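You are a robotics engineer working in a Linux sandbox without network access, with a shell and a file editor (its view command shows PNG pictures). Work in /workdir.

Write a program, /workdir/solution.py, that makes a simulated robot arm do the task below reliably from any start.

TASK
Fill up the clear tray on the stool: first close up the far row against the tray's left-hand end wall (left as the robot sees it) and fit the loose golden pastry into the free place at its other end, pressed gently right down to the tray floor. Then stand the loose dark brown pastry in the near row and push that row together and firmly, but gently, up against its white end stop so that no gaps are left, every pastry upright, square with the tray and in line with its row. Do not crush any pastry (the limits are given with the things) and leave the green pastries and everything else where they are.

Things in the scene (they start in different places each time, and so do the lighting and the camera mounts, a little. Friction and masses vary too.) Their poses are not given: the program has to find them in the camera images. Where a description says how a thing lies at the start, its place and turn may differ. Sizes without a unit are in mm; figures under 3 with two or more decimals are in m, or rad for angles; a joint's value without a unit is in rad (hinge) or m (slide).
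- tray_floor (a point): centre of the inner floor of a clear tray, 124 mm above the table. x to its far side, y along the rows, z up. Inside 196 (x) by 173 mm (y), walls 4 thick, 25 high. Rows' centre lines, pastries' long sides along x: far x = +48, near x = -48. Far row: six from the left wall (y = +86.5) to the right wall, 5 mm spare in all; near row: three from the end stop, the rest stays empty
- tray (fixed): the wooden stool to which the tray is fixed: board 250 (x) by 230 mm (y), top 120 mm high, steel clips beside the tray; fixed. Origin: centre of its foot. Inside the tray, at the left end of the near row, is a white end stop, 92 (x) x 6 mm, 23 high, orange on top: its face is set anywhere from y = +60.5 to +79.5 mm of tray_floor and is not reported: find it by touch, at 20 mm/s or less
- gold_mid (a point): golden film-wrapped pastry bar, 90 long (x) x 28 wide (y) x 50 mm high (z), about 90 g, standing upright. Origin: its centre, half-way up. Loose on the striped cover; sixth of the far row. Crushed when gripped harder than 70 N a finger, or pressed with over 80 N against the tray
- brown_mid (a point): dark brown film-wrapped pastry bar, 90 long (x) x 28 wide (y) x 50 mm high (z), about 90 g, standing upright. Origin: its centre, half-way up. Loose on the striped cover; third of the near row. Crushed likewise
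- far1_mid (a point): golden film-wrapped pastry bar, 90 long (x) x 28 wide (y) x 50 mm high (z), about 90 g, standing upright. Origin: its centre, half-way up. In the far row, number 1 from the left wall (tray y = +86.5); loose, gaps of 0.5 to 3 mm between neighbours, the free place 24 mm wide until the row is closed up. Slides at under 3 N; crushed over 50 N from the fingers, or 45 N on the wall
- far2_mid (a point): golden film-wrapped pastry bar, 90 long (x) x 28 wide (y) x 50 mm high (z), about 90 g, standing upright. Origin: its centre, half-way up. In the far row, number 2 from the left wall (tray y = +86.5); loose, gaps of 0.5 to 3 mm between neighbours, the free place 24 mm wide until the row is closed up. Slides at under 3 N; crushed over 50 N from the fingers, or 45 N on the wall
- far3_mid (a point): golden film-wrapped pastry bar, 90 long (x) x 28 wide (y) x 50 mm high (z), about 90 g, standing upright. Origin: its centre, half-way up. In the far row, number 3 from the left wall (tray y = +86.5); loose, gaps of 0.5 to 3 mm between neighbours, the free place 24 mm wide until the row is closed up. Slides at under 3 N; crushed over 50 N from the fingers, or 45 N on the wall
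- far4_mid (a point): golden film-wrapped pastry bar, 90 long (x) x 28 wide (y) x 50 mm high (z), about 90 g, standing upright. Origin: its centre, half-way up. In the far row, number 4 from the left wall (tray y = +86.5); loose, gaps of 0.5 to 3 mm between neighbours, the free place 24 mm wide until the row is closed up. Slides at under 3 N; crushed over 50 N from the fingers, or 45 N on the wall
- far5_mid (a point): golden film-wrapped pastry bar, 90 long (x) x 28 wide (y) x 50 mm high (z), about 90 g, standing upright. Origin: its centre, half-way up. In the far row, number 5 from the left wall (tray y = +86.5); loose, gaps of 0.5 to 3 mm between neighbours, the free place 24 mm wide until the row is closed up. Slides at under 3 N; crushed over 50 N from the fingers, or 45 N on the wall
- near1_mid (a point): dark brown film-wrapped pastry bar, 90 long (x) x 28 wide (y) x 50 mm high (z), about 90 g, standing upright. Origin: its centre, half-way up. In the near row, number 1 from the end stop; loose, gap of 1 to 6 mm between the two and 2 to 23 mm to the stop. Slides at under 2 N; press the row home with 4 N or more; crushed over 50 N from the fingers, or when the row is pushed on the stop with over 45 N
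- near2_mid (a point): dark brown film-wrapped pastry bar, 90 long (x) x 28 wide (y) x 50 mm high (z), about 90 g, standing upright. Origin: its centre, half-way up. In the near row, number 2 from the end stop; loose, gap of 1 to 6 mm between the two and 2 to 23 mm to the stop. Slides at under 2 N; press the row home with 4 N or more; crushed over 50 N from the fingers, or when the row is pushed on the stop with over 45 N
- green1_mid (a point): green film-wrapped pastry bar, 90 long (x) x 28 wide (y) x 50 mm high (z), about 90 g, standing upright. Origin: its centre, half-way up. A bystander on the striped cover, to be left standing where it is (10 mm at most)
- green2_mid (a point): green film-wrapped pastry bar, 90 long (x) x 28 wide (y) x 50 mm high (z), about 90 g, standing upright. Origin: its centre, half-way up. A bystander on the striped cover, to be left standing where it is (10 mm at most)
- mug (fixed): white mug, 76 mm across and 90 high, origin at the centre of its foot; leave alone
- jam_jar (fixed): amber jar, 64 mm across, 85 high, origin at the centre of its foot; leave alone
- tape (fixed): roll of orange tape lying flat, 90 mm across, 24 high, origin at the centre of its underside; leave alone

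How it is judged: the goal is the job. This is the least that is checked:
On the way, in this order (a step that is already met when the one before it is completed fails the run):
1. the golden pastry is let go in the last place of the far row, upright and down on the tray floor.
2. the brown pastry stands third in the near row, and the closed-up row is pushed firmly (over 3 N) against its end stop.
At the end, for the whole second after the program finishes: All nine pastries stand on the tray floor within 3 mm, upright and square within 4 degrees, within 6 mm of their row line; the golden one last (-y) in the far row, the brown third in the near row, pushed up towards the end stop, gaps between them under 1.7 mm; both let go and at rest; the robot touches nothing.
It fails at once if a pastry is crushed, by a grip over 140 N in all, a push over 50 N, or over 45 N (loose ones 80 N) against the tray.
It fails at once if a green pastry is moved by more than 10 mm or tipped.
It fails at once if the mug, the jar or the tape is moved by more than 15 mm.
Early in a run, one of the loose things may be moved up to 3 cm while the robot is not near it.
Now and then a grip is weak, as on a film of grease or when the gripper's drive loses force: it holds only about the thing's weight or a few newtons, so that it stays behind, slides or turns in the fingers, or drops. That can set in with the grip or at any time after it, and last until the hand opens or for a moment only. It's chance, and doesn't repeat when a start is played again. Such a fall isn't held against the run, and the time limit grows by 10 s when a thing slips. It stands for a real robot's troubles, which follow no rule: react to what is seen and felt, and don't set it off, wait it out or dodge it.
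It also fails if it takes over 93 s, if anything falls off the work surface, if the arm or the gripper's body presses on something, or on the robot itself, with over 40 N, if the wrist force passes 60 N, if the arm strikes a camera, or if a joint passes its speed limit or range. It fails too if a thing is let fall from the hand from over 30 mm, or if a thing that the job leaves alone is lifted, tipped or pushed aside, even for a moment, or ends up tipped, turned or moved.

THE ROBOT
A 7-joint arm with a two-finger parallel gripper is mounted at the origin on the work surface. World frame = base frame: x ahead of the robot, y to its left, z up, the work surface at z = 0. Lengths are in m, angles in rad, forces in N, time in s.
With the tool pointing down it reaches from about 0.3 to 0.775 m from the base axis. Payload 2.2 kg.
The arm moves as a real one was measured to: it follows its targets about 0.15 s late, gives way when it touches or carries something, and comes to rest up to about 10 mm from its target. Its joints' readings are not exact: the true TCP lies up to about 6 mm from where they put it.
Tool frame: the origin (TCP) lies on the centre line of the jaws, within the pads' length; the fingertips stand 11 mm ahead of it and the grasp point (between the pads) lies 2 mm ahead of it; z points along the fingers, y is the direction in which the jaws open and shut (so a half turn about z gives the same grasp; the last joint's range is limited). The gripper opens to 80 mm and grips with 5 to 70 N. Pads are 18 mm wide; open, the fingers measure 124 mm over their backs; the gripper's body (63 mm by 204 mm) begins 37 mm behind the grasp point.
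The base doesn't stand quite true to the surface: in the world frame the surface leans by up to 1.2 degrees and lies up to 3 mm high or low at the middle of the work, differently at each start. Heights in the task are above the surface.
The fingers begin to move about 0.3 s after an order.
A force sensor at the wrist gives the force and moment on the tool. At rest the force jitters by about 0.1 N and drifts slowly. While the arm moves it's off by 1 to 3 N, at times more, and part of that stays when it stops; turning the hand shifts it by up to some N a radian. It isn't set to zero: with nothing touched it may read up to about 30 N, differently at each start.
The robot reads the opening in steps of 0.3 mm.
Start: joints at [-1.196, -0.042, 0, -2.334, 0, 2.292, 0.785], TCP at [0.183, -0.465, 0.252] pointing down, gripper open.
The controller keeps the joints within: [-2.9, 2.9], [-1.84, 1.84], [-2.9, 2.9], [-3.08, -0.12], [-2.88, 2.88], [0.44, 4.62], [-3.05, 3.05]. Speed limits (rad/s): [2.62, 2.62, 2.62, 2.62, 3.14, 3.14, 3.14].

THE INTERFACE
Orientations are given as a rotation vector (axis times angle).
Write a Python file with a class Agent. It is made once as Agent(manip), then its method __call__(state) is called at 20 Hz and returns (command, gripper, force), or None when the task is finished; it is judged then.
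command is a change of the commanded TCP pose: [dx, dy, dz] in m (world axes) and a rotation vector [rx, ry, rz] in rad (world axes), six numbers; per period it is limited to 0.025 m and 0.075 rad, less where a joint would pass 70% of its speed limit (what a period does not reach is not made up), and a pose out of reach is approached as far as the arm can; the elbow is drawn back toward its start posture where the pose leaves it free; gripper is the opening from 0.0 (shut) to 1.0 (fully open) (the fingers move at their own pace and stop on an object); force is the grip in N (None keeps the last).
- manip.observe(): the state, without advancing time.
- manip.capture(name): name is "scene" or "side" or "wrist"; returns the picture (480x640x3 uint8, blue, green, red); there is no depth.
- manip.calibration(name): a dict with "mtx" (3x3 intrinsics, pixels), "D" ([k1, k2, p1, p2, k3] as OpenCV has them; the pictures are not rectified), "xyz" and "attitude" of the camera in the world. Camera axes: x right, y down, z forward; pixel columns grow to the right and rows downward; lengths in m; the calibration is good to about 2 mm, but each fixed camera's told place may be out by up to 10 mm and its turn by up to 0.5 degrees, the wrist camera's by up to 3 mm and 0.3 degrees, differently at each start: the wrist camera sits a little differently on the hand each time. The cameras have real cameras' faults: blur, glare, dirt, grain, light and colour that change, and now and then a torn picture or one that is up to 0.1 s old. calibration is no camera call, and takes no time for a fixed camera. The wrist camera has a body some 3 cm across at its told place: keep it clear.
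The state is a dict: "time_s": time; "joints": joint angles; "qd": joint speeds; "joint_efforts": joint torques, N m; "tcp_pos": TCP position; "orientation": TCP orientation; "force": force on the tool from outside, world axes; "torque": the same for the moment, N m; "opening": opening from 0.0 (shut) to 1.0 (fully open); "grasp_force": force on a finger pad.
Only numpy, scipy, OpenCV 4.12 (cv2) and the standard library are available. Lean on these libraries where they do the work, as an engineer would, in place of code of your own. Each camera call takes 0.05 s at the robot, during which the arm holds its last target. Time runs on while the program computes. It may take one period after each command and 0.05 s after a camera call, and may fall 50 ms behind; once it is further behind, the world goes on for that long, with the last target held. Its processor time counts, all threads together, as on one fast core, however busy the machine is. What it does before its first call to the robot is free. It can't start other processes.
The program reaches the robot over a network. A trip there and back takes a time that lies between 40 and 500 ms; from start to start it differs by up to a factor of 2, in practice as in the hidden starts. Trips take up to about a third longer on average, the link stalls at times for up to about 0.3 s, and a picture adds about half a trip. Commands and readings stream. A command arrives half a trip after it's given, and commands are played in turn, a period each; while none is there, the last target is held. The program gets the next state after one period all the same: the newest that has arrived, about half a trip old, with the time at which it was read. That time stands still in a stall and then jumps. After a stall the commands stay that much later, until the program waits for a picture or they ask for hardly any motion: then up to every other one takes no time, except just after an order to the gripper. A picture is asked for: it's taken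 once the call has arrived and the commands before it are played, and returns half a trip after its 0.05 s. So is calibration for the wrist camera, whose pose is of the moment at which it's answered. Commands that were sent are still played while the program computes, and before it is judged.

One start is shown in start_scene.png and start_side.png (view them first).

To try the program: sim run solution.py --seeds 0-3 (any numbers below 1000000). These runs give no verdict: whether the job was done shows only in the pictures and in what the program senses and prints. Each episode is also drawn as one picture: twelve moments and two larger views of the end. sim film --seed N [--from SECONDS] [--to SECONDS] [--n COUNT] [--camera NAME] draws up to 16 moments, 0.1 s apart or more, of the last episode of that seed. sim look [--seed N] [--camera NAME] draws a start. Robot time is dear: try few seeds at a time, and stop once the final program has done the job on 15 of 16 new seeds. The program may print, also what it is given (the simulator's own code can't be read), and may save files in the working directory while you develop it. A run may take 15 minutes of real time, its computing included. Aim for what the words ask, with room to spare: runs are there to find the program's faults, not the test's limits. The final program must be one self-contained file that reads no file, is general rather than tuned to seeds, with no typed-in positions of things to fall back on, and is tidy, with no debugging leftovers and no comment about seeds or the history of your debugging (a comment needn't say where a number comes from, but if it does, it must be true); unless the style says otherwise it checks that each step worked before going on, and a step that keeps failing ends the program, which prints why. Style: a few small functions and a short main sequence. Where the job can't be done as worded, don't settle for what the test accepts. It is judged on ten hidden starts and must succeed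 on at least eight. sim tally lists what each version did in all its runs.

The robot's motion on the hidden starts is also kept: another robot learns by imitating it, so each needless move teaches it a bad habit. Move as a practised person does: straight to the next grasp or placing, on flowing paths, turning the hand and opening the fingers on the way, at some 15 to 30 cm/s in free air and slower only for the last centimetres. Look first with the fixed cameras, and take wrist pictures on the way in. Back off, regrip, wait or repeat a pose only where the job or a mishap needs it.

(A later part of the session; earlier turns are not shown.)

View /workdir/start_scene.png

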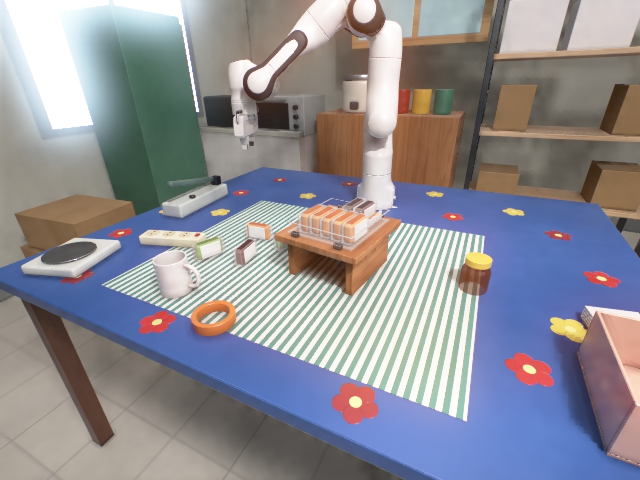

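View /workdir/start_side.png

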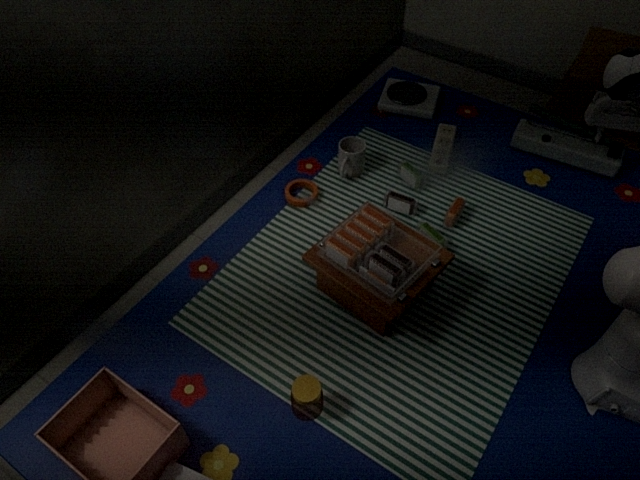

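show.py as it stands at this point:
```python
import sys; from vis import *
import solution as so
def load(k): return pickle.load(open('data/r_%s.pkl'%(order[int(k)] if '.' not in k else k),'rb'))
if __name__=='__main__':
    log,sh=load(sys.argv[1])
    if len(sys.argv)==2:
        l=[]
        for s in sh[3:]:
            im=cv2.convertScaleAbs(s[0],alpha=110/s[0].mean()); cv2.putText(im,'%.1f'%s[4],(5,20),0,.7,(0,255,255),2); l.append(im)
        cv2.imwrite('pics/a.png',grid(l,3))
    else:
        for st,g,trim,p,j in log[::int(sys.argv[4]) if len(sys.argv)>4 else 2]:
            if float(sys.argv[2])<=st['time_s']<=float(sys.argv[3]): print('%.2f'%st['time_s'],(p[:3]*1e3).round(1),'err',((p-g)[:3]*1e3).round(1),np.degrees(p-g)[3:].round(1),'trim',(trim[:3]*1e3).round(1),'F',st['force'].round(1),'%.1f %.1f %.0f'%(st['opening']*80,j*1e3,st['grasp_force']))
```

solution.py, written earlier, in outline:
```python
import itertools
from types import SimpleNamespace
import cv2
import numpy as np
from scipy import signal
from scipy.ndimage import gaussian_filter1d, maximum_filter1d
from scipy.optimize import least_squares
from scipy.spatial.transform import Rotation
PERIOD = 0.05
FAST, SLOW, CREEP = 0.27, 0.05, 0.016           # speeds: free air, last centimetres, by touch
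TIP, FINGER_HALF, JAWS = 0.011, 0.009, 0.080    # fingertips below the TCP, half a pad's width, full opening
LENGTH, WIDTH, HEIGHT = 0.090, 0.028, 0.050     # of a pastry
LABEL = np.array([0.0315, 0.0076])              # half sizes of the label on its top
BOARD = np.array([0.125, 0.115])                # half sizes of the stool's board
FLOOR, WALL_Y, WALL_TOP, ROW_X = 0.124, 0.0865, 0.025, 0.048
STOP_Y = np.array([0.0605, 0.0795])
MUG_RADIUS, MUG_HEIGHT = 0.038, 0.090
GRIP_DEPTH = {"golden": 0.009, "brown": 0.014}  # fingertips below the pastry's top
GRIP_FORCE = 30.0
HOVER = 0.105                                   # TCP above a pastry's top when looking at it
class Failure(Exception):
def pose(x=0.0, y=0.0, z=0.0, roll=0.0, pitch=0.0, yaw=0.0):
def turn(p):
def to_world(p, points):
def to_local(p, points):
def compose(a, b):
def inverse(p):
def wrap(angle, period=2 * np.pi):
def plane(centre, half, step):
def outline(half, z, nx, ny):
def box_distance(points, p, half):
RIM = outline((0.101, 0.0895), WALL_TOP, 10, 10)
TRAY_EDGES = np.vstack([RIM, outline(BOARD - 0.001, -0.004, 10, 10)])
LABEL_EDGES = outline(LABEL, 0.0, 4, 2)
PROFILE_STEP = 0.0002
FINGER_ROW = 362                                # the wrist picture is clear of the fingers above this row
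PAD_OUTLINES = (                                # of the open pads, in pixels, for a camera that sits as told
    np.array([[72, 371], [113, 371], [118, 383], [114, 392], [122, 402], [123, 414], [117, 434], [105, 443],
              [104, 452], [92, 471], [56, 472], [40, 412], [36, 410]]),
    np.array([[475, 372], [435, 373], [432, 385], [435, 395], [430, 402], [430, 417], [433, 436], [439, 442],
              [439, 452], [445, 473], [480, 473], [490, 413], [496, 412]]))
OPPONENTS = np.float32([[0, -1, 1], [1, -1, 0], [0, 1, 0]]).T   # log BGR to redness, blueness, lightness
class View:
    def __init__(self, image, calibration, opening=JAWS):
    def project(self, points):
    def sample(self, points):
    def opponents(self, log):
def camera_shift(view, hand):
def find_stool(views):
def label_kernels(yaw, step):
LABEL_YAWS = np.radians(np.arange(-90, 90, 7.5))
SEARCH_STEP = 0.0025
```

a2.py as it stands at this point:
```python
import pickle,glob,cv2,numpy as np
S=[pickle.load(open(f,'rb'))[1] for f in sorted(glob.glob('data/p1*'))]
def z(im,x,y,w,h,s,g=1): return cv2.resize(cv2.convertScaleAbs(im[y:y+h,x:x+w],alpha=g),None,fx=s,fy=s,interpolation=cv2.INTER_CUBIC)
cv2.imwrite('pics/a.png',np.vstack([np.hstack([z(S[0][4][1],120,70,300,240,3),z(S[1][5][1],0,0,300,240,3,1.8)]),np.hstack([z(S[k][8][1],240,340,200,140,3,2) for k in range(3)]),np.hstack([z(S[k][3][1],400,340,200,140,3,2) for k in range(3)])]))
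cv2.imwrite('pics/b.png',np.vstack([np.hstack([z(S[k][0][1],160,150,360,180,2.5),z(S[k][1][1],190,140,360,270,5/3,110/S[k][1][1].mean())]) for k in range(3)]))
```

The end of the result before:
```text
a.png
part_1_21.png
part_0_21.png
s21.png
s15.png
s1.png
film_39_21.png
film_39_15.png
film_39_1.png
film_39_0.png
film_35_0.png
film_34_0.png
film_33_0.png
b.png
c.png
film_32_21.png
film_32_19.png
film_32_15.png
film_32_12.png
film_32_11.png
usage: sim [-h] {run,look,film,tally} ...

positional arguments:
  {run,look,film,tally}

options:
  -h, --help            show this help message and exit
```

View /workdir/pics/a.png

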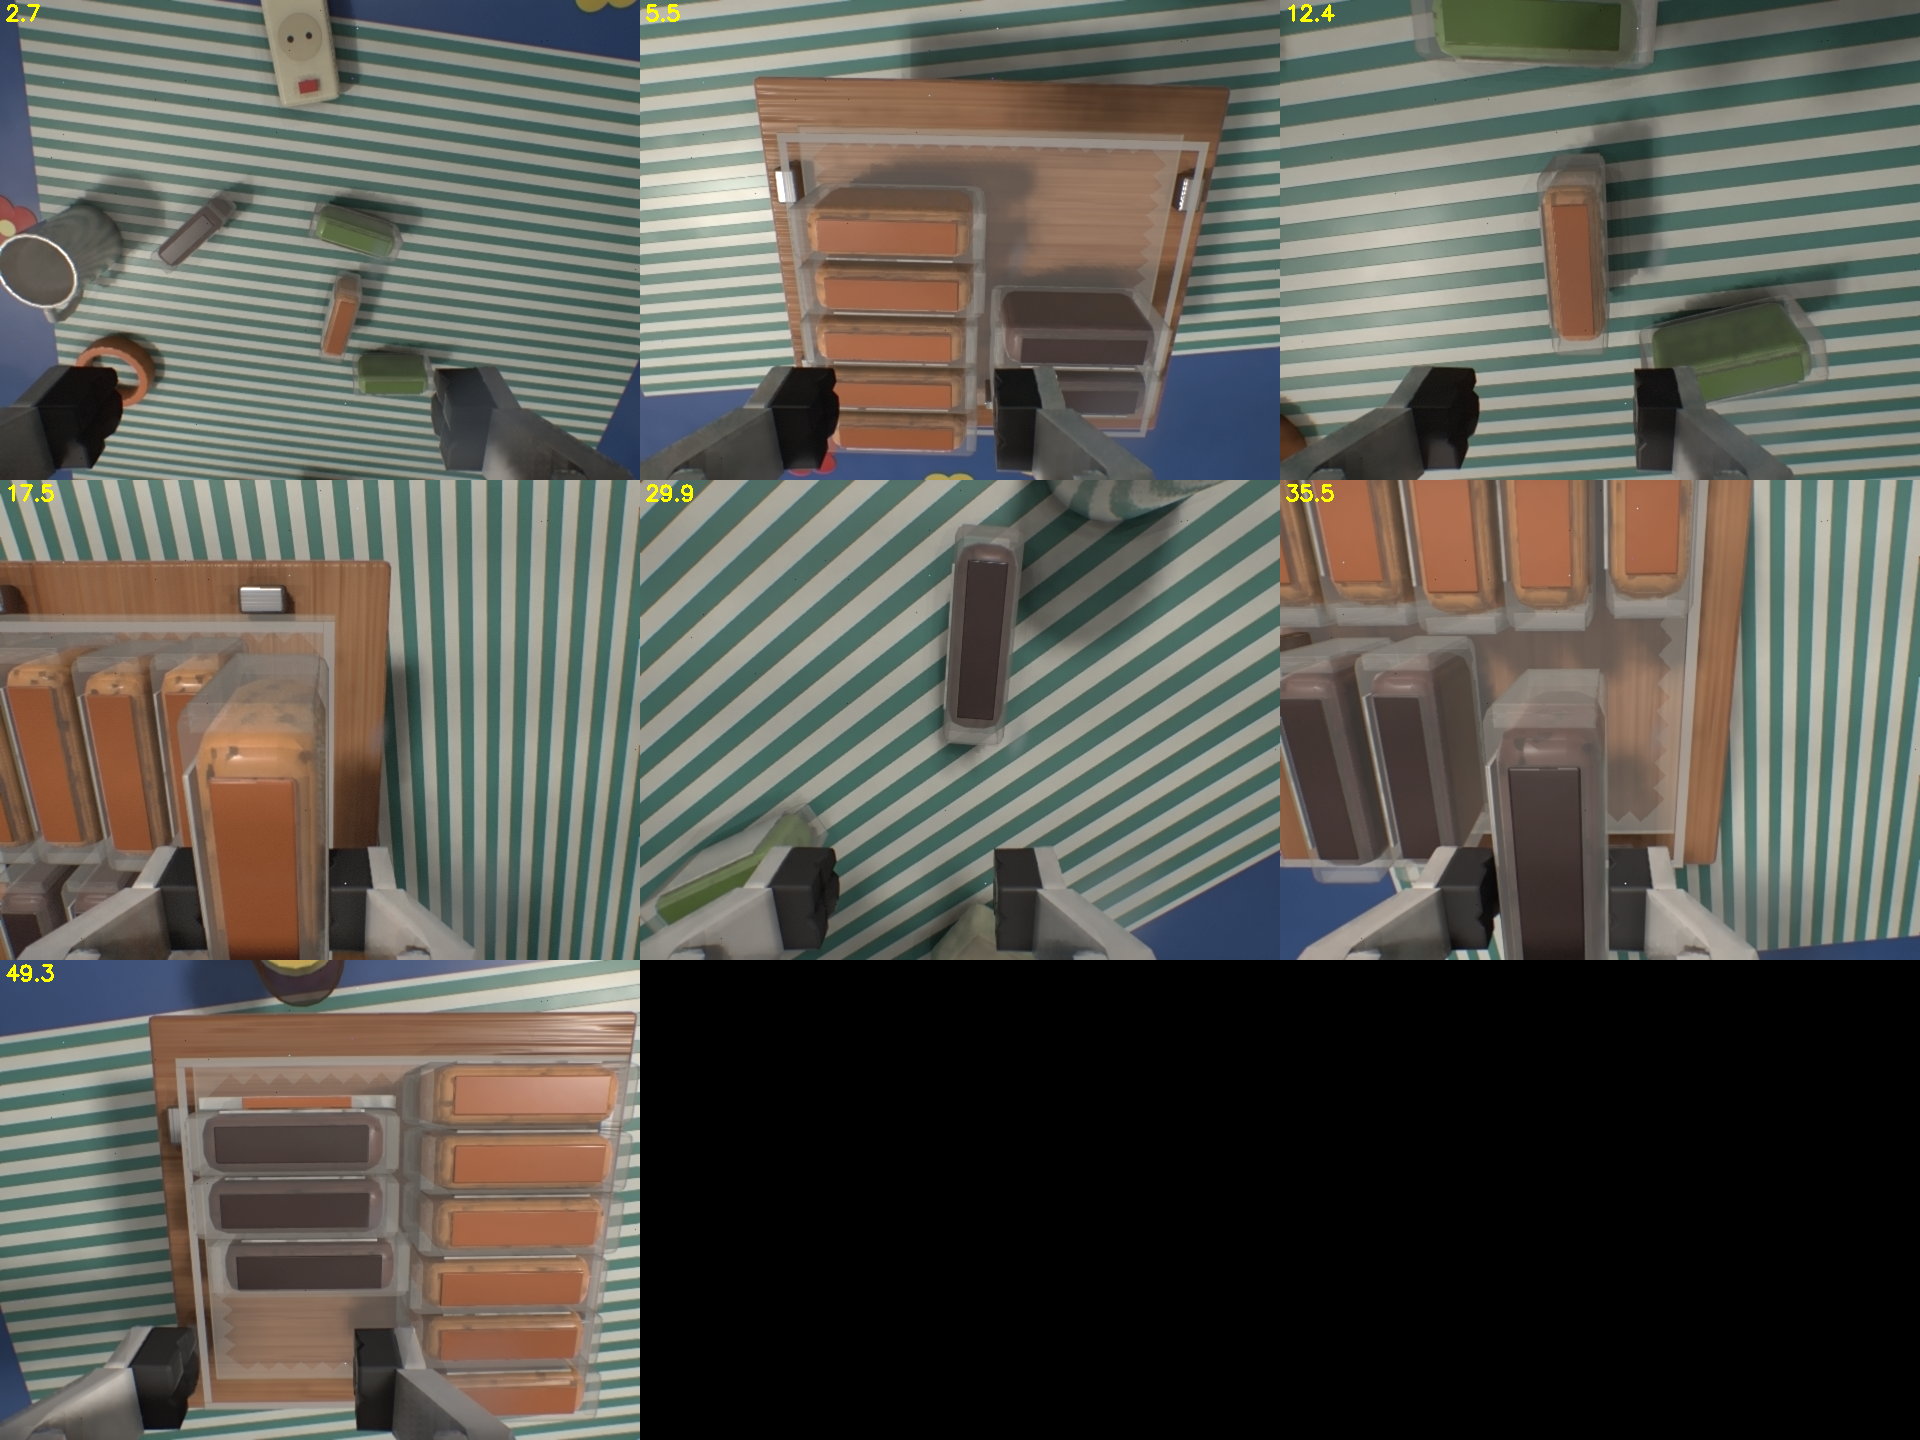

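```bash
cd /workdir && cat > lab.py <<'E'
from show import *; from solution import *
out=[]
for key in sys.argv[1:]:
    log,sh=load(key); V=[View(*s[:3]) for s in sh]
    t0=find_stool(V[:2]); tray,q=fit_tray(V[4],t0)
    for k,v in enumerate(V[5:],5):
        hand=sh[k][3]
        if box_distance(hand[:3],tray,BOARD)<0: continue
        f=find_pastries(v,np.r_[hand[:2],.05],(.11,.11),tray)
        f=[x for x in f if x[0]!='green']
        if not f: continue
        n,g=min(f,key=lambda x:np.linalg.norm((x[1]-hand)[:2]))
        p,q=fit_label(v,g)
        zt=to_world(tray,to_local(tray,p[:3])*[1,1,0]+[0,0,-.074])[2]
        print(key,k,n,g[[0,1,2]]*1e3,p[:3]*1e3,'%.1f q %.2f  plane z %.1f'%(np.degrees(p[5]),q,zt*1e3))
        c=v.project(p[:3]).astype(int); Z=3
        im=cv2.convertScaleAbs(sh[k][0],alpha=150/sh[k][0].mean()); im=cv2.resize(im,None,fx=Z,fy=Z,interpolation=cv2.INTER_CUBIC)
        for e in LABEL_EDGES: 
            uv=((v.project(to_world(p,e))+.5)*Z-.5).round().astype(int)
            for u in uv: cv2.circle(im,tuple(u),1,(0,255,0),-1)
        im=cv2.getRectSubPix(im,(300,700),(float(c[0]*Z),float(c[1]*Z))); cv2.putText(im,key+' %d'%k,(5,20),0,.7,(0,255,255),2); out.append(im)
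cv2.imwrite('pics/a.png',grid(out,5))
E
python3 lab.py 0 1 15 21
```

View /workdir/pics/a.png

```text
0 5 golden [522.8 -94.8  50. ] [523.22 -93.83  50.26] -31.6 q 0.43  plane z 57.6
0 7 brown [ 454.22 -233.37   50.  ] [ 454.85 -233.91   50.57] -3.9 q 0.60  plane z 58.2
1 5 golden [ 570.26 -312.63   50.  ] [ 573.9  -311.39   57.03] 49.1 q 0.49  plane z 53.0
1 7 brown [504.47 -85.8   50.  ] [504.37 -86.05  51.36] -42.7 q 0.40  plane z 52.7
15 5 golden [ 434.62 -306.47   50.  ] [ 434.17 -306.52   44.37] 20.3 q 0.50  plane z 49.9
15 7 brown [560.3  -30.97  50.  ] [560.59 -31.63  49.8 ] -31.0 q 0.61  plane z 49.4
21 5 golden [ 517.6  -156.62   50.  ] [ 517.74 -154.26   45.35] 84.2 q 0.40  plane z 56.4
21 7 brown [ 696.89 -241.46   50.  ] [ 697.93 -241.01   57.05] 48.9 q 0.72  plane z 57.5
```

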